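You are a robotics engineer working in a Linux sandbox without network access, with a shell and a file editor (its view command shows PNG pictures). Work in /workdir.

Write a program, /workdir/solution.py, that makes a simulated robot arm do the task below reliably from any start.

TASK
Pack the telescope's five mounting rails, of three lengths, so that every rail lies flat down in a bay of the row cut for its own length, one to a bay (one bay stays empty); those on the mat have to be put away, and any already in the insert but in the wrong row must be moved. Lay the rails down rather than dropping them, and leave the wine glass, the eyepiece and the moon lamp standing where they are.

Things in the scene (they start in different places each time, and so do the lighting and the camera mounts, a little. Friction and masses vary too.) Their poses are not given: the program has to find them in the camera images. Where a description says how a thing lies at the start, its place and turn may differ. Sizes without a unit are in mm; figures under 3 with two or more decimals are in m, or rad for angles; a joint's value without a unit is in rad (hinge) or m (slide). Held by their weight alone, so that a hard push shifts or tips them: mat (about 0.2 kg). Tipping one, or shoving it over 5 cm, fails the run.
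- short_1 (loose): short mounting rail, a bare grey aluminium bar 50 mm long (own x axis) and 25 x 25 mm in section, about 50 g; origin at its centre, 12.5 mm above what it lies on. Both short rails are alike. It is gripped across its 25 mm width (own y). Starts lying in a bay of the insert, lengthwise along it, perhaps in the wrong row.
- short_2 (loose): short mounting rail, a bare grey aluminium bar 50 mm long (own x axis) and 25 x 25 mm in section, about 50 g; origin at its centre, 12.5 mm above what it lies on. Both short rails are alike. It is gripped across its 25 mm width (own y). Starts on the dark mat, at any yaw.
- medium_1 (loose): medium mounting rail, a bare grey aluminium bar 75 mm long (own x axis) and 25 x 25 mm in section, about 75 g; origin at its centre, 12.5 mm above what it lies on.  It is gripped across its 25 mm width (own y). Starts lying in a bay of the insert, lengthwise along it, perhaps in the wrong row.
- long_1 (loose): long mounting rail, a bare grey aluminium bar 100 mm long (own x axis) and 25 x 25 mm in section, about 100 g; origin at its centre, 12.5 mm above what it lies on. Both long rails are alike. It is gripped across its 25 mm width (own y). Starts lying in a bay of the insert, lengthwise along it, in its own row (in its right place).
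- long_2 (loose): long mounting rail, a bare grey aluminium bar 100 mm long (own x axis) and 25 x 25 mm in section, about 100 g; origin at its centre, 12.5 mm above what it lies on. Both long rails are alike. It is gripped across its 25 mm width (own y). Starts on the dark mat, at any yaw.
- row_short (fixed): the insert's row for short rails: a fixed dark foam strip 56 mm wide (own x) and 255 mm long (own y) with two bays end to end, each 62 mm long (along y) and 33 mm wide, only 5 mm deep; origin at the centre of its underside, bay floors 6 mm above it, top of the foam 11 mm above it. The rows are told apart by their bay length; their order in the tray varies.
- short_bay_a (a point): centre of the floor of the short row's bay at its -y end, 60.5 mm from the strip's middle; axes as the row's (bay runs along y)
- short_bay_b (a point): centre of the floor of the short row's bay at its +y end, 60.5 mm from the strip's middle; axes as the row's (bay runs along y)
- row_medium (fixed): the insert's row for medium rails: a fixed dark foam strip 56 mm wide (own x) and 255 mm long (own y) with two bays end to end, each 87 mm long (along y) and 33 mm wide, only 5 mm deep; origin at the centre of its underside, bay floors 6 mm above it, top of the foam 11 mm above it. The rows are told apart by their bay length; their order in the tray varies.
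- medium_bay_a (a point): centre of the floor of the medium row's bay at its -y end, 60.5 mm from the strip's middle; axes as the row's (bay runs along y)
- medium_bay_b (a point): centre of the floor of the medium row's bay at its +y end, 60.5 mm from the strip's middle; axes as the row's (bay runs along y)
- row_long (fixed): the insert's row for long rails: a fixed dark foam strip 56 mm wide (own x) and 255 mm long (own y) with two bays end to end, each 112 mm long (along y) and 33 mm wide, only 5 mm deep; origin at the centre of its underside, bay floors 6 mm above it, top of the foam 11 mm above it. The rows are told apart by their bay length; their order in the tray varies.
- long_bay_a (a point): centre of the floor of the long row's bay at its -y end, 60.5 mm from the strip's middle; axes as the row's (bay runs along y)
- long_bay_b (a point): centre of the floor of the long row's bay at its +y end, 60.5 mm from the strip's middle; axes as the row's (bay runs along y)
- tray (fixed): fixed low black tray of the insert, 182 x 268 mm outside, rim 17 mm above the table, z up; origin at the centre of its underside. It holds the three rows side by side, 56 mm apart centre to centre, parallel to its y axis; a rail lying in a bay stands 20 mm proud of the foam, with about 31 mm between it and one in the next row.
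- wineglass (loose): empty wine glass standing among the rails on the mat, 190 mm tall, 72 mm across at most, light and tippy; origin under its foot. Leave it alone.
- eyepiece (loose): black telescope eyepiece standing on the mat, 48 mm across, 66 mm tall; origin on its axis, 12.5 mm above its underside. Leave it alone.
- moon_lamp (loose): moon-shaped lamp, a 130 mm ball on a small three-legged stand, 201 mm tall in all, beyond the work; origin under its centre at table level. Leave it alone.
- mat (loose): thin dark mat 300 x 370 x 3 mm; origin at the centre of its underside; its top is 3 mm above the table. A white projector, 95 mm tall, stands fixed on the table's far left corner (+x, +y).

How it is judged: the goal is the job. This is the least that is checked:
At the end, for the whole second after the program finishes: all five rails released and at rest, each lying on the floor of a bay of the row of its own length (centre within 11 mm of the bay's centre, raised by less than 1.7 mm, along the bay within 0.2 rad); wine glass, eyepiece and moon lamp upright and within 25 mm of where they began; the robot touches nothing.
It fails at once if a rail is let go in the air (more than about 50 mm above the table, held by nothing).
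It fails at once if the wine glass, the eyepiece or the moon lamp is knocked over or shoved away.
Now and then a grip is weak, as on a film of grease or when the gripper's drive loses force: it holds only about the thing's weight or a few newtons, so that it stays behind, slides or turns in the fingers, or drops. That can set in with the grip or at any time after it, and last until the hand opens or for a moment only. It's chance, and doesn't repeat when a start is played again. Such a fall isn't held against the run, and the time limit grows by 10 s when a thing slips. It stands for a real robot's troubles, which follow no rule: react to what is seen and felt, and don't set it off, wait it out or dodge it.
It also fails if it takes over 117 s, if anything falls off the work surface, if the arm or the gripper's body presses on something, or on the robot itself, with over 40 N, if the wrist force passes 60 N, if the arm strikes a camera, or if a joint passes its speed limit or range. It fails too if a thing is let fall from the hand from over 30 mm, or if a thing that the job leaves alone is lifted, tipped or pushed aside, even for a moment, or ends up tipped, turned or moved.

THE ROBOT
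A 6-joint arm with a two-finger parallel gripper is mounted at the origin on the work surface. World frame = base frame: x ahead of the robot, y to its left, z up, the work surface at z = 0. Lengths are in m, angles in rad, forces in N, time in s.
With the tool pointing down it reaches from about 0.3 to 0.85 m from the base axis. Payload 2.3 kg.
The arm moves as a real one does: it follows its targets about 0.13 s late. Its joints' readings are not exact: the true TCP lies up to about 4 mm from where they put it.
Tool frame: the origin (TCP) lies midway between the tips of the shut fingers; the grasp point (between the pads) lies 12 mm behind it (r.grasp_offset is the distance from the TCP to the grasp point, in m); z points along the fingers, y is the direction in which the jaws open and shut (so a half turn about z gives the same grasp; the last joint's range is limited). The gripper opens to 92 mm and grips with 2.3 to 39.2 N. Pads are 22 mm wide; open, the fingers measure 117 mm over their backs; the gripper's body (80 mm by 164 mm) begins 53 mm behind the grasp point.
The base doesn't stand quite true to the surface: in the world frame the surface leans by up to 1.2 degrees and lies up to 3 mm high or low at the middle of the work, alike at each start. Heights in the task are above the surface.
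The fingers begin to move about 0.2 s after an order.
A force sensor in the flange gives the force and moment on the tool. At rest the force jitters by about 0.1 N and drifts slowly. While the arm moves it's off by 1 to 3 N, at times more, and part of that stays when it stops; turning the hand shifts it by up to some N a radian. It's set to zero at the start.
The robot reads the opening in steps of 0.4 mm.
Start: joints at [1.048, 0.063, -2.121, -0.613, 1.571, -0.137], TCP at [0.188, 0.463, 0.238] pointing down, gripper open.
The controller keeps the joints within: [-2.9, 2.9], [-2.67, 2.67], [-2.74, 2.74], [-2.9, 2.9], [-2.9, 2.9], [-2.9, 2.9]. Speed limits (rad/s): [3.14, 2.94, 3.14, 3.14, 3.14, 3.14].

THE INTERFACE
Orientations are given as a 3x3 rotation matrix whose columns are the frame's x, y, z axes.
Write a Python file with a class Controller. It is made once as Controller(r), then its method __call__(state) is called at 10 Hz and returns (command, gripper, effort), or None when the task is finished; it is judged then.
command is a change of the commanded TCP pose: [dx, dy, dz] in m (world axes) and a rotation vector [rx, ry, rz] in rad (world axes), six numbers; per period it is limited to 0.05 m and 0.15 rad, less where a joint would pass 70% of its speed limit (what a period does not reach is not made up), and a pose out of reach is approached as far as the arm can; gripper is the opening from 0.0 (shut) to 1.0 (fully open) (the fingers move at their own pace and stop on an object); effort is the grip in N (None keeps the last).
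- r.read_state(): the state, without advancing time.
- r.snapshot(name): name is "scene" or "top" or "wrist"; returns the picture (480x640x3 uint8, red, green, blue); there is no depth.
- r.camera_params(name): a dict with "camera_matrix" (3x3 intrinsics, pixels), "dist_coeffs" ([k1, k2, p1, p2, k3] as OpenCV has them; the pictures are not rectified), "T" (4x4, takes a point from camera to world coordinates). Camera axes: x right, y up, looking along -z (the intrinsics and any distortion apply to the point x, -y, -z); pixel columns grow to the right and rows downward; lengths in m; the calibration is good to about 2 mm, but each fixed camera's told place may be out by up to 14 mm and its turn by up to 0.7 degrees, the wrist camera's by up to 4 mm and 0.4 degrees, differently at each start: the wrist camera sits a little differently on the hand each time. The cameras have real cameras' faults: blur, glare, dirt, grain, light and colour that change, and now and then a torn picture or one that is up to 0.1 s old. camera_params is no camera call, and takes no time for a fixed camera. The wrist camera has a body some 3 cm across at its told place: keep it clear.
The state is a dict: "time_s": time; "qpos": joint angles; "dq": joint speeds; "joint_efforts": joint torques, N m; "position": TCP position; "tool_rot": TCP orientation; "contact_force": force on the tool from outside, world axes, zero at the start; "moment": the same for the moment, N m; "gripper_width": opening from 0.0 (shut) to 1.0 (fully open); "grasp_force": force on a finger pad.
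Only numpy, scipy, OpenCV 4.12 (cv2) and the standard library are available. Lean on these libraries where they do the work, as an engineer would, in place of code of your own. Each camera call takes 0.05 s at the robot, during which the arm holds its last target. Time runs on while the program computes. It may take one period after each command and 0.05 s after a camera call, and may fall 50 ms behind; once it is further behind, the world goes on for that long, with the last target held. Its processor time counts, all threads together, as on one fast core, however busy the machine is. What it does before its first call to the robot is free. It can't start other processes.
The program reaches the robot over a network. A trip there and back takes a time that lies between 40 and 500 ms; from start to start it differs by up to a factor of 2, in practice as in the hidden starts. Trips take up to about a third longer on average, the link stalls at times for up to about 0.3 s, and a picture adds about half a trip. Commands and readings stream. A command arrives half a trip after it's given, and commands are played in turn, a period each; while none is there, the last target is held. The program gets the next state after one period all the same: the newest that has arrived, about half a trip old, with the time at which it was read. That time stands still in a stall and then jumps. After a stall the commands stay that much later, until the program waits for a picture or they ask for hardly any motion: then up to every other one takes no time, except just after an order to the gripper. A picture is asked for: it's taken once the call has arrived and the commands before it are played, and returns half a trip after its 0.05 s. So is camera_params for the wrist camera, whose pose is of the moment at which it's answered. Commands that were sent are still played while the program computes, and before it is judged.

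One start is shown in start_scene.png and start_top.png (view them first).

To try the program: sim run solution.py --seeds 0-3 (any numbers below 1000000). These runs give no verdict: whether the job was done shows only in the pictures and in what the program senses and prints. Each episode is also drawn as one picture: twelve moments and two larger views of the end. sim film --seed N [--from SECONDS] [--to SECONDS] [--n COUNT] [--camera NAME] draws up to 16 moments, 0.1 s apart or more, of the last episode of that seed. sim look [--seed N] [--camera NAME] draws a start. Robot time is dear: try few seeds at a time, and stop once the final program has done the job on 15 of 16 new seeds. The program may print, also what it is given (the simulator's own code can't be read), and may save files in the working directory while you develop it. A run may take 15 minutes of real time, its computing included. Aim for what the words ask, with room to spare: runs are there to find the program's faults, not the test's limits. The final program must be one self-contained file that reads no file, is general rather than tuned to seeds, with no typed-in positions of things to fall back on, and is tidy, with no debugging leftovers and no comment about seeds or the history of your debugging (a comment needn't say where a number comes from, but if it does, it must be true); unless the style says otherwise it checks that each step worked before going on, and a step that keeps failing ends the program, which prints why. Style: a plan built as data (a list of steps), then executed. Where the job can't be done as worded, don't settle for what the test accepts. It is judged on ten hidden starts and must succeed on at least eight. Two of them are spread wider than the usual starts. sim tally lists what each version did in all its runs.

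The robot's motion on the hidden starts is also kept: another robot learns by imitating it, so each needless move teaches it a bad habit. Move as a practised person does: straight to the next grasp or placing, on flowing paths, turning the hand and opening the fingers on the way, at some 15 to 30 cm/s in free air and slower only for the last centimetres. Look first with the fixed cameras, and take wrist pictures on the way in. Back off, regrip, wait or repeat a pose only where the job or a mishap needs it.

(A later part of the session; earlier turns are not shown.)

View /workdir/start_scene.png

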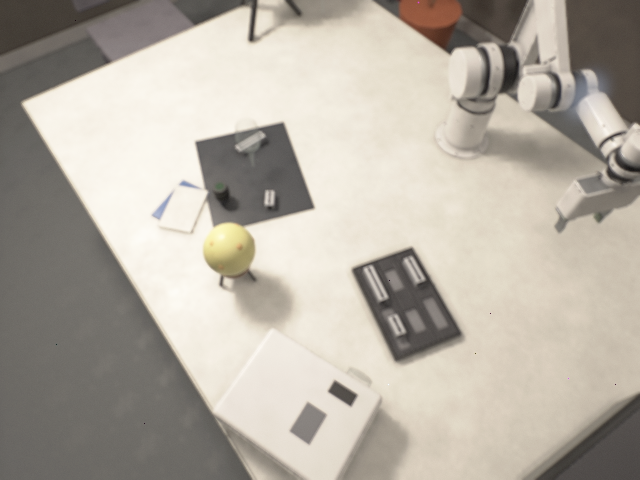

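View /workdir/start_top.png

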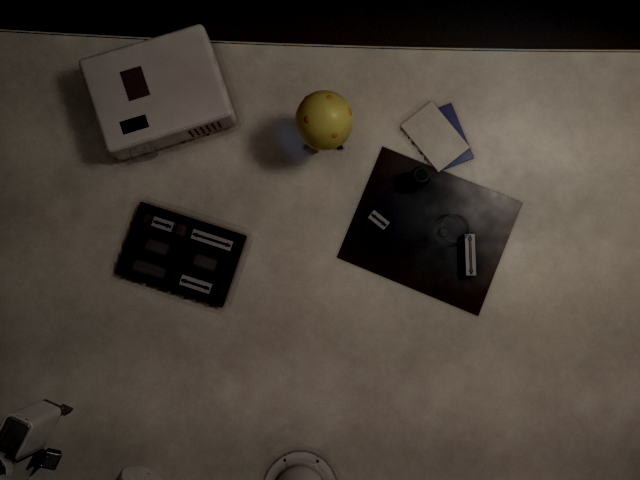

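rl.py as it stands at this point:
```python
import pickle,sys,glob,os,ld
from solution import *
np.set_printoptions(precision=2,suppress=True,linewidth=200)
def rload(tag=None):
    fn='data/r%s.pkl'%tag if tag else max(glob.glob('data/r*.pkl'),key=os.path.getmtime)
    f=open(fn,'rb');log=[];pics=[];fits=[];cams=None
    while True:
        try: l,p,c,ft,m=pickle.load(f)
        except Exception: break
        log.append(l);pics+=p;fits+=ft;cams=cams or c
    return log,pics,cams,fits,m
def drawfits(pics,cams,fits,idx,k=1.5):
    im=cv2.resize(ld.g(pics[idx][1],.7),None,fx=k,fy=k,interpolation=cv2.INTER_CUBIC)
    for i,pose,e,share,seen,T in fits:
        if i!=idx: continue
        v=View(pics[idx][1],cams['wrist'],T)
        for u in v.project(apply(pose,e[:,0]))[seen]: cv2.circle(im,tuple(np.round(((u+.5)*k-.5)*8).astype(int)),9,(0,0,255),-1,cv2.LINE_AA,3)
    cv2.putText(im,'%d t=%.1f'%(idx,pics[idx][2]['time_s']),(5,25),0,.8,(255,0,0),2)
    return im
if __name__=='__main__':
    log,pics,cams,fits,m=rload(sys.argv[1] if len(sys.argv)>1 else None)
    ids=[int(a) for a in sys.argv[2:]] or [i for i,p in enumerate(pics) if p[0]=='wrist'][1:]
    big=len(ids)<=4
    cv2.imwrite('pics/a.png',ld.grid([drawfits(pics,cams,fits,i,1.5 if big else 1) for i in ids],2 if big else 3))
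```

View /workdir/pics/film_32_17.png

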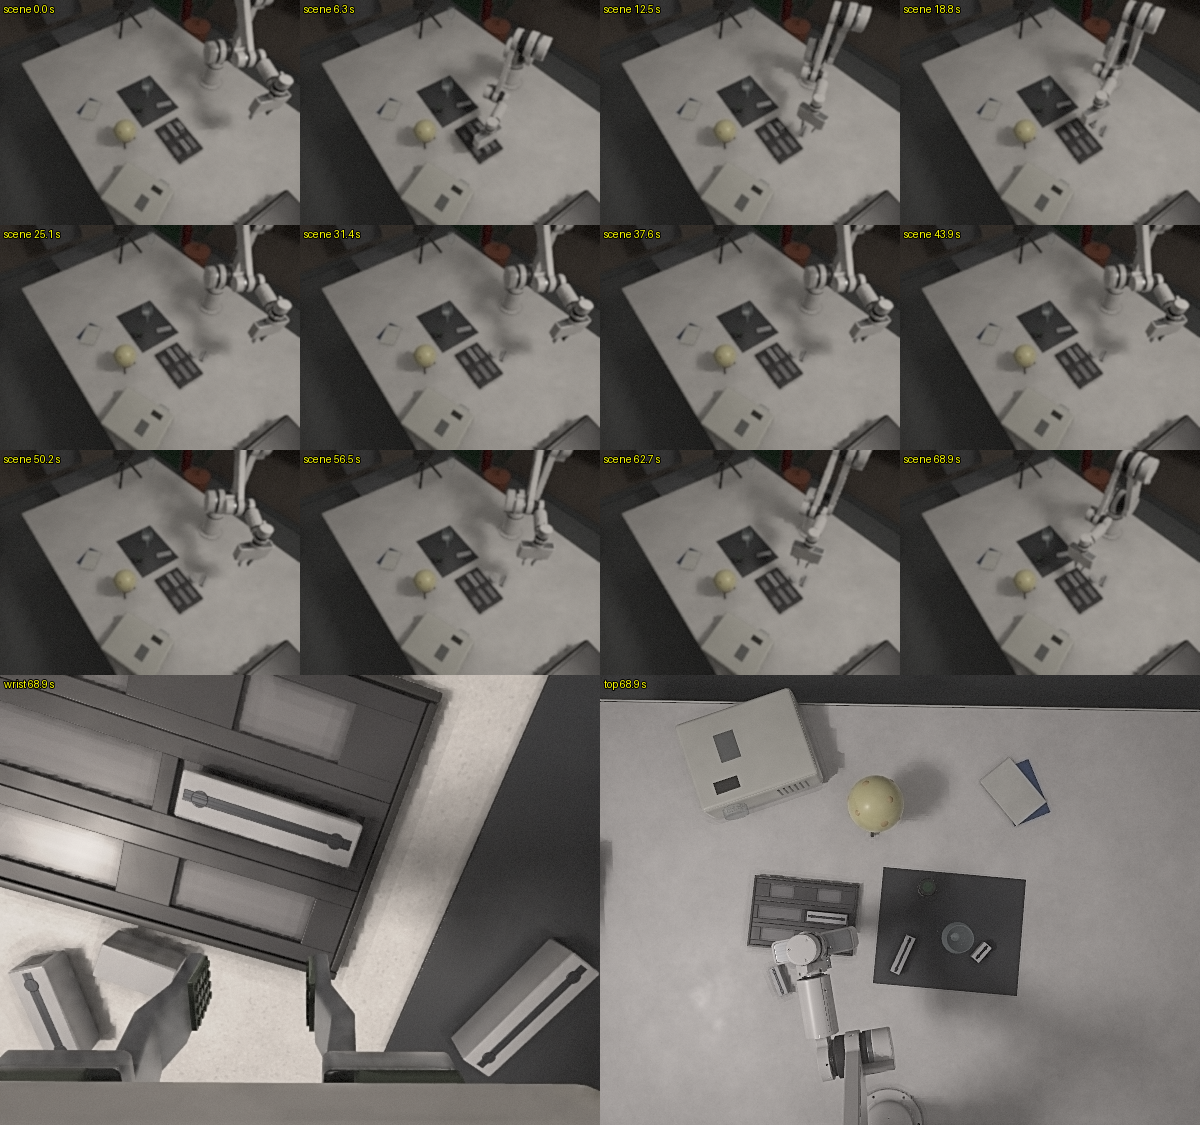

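```bash
cd /workdir && cat ld.py; python3 - <<'E'
from rl import *
log,pics,cams,fits,m=rload('17394')
for i,p in enumerate(pics): print(i,p[0],round(p[2]['time_s'],1),np.round(p[2]['position']*1e3),[round(float(f[3]),2) for f in fits if f[0]==i])
E
python3 rl.py 17394 3 4 5 6 7 8 9 10 11
```

View /workdir/pics/a.png

```text
import pickle,glob,numpy as np,cv2
def load(k): return pickle.load(open(glob.glob('/workdir/data/p%d_*.pkl'%k)[0],'rb'))
def g(im,gam=0.55):
    im=im.astype(np.float32)/255; im/=np.percentile(im,99)
    return (np.clip(im,0,1)**gam*255).astype(np.uint8)[...,::-1]
def grid(ims,c):
    while len(ims)%c: ims.append(ims[0]*0)
    return np.vstack([np.hstack(ims[i:i+c]) for i in range(0,len(ims),c)])
def proj(p,P):
    T=p['T'];c=(P-T[:3,3])@T[:3,:3]
    x=c[...,0]/-c[...,2];y=c[...,1]/c[...,2]
    r2=x*x+y*y;k=p['dist_coeffs'];f=1+k[0]*r2+k[1]*r2*r2
    K=p['camera_matrix']
    return np.stack([K[0,0]*x*f+K[0,2],K[1,1]*y*f+K[1,2]],-1)
def rect(im,p,z,x0,x1,y0,y1,s=.001):
    X,Y=np.meshgrid(np.arange(x1,x0,-s),np.arange(y1,y0,-s),indexing='ij')
    uv=proj(p,np.stack([X,Y,X*0+z],-1)).astype(np.float32)
    return cv2.remap(im,uv[...,0],uv[...,1],cv2.INTER_CUBIC)
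0 wrist 0.6 [188. 463. 238.] [0.73]
1 top 1.1 [188. 463. 238.] []
2 scene 1.5 [188. 463. 238.] []
3 wrist 4.7 [511. 301.  99.] [0.91, 0.96, 0.89, 0.96]
4 wrist 15.0 [461. 175. 100.] [0.79, 0.97, 0.96, 0.77, 0.96]
5 wrist 22.4 [449. 265.  99.] [0.85, 0.85, 0.45]
6 wrist 22.9 [449. 265.  99.] [0.88, 0.87, 0.42]
7 top 25.4 [188. 463. 238.] []
8 wrist 28.2 [375. 312.  87.] [0.0]
9 wrist 28.7 [375. 312.  87.] [0.27]
10 top 31.1 [188. 463. 238.] []
11 wrist 34.3 [460. 155.  90.] [0.86, 1.0, 0.84, 0.0]
12 wrist 34.9 [460. 155.  89.] [0.82, 1.0, 0.85, 0.04]
13 top 37.7 [188. 463. 238.] []
14 wrist 40.8 [462. 155. 102.] [0.8, 1.0, 0.81, 0.04]
15 wrist 41.4 [462. 155. 101.] [0.83, 1.0, 0.83, 0.0]
16 top 44.3 [188. 463. 238.] []
17 wrist 47.5 [461. 155. 102.] [0.8, 1.0, 0.82, 0.04]
18 wrist 48.0 [461. 155. 102.] [0.83, 1.0, 0.84, 0.0]
19 top 50.8 [189. 462. 238.] []
20 wrist 54.0 [461. 151. 102.] [0.83, 0.98, 0.84, 0.0]
21 wrist 54.7 [461. 150. 102.] [0.81, 0.99, 0.83, 0.0]
22 top 57.7 [188. 463. 238.] []
23 wrist 60.9 [463. 155. 102.] [0.83, 1.0, 0.85, 0.04]
24 wrist 61.4 [463. 155. 102.] [0.86, 1.0, 0.86, 0.04]
25 top 64.2 [188. 463. 238.] []
26 wrist 67.4 [462. 155. 102.] [0.81, 1.0, 0.81, 0.68]
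```

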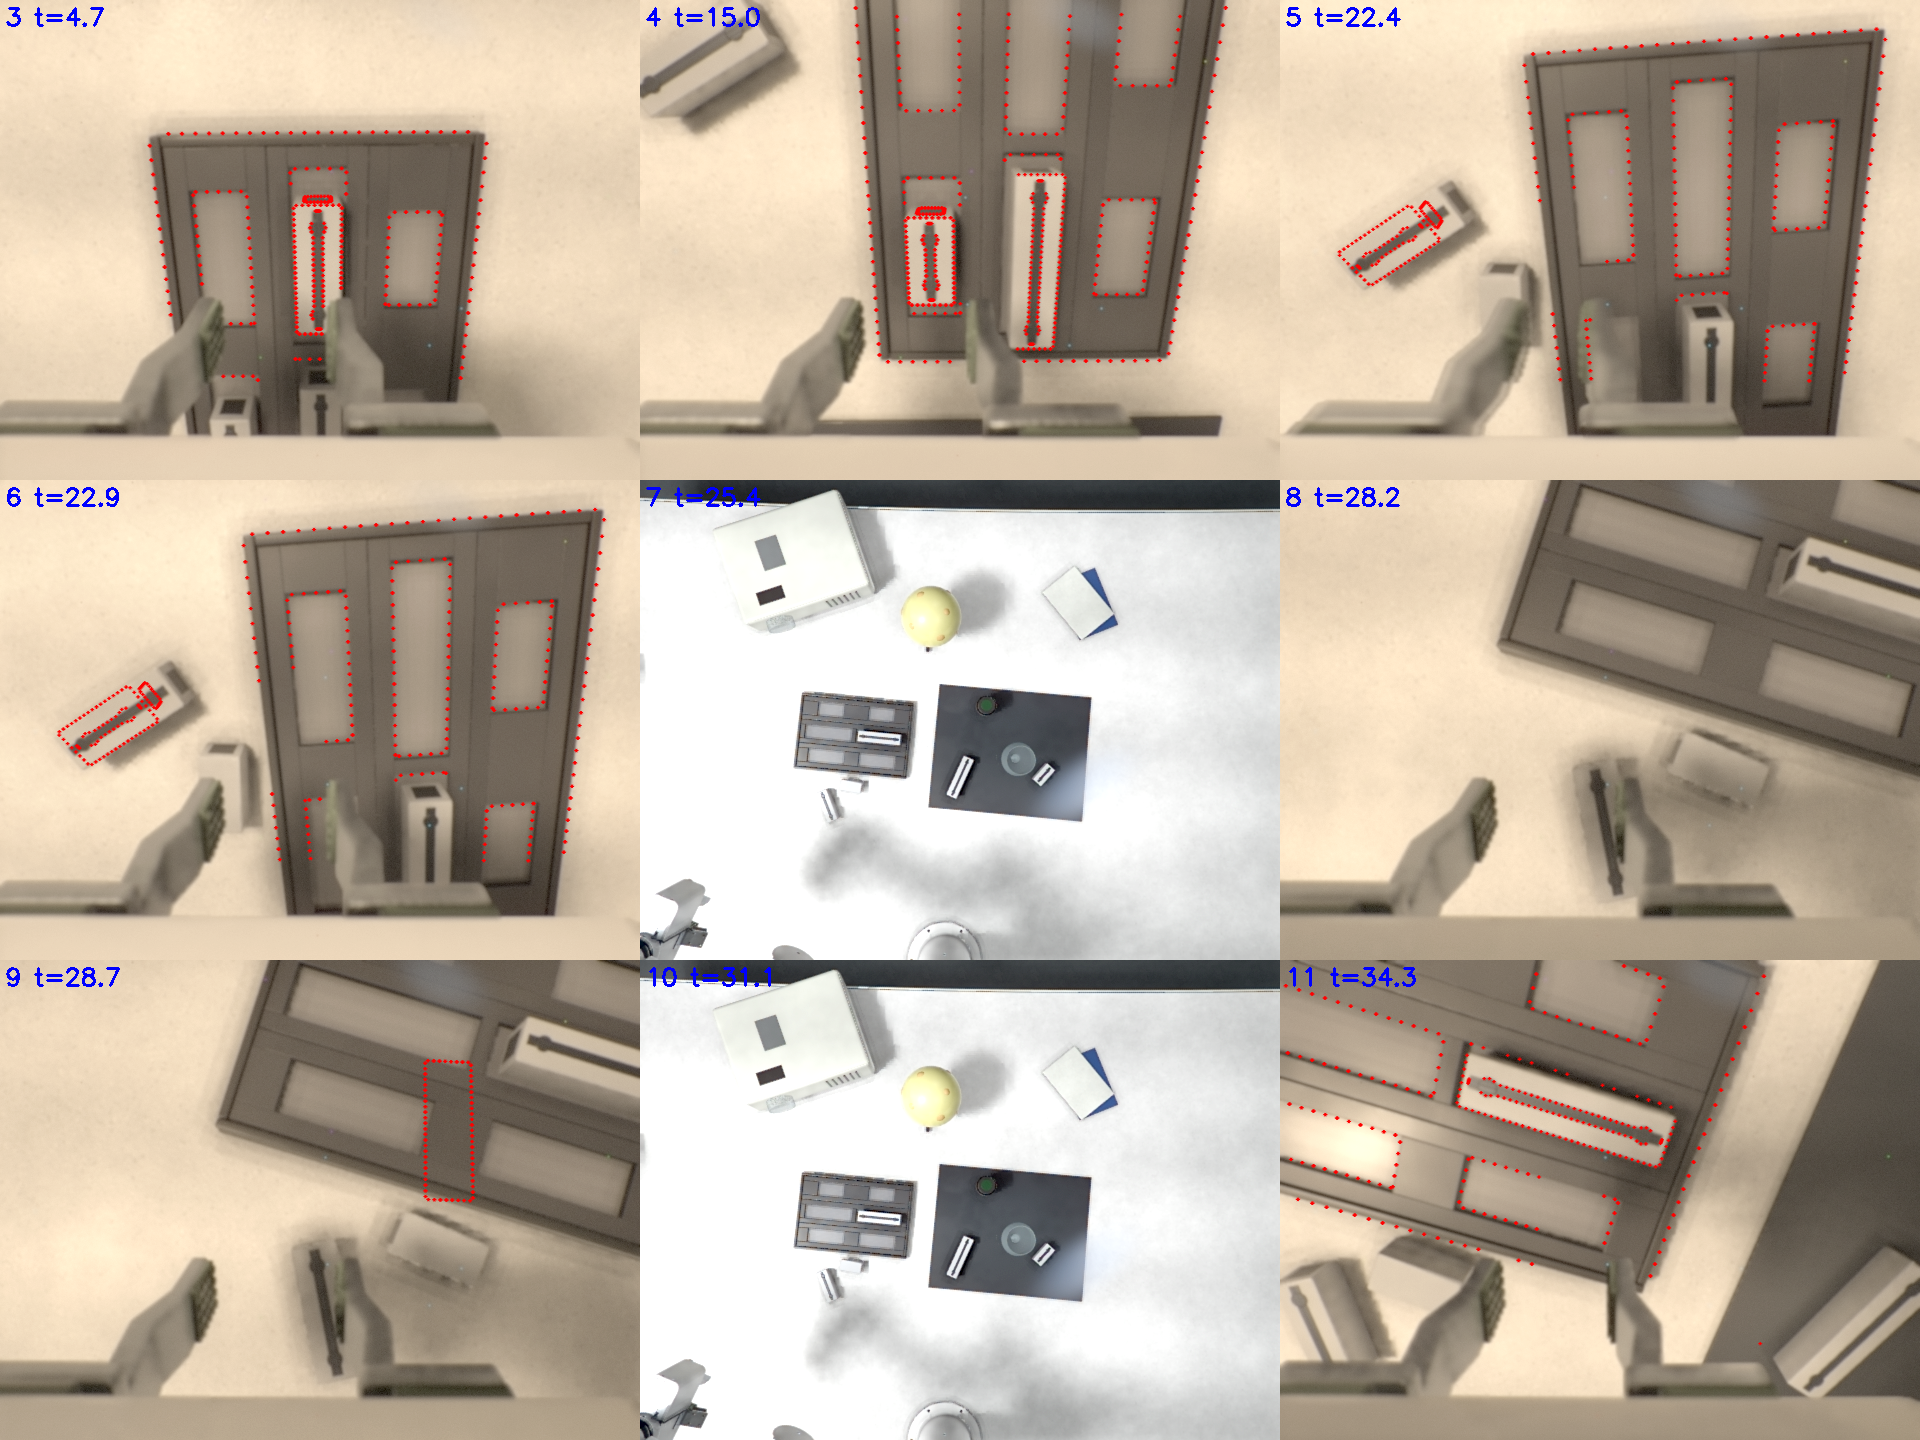

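```bash
cd /workdir && cat > t11.py <<'E'
from rl import *
import time
log,pics,cams,fits,m=rload('17394')
a=View(pics[1][1],cams['top']);L=Layout(a,View(pics[2][1],cams['scene']))
b=View(pics[7][1],cams['top'])
a.hide([r.solid() for r in L.rails],margin=3)
empty=cv2.inpaint(np.uint8(a.gray),a.hidden,3,cv2.INPAINT_TELEA).astype(np.float32)
d=np.log((b.gray+15)/(empty+15)); d-=cv2.GaussianBlur(d,(0,0),15)
im=np.clip(128+400*d,0,255).astype(np.uint8)
c=lambda x:cv2.resize(x[180:400,120:480],None,fx=3,fy=3,interpolation=cv2.INTER_CUBIC)
cv2.imwrite('pics/a.png',np.vstack([c(im),c(np.uint8(b.gray))]))
E
python3 t11.py
```

View /workdir/pics/a.png

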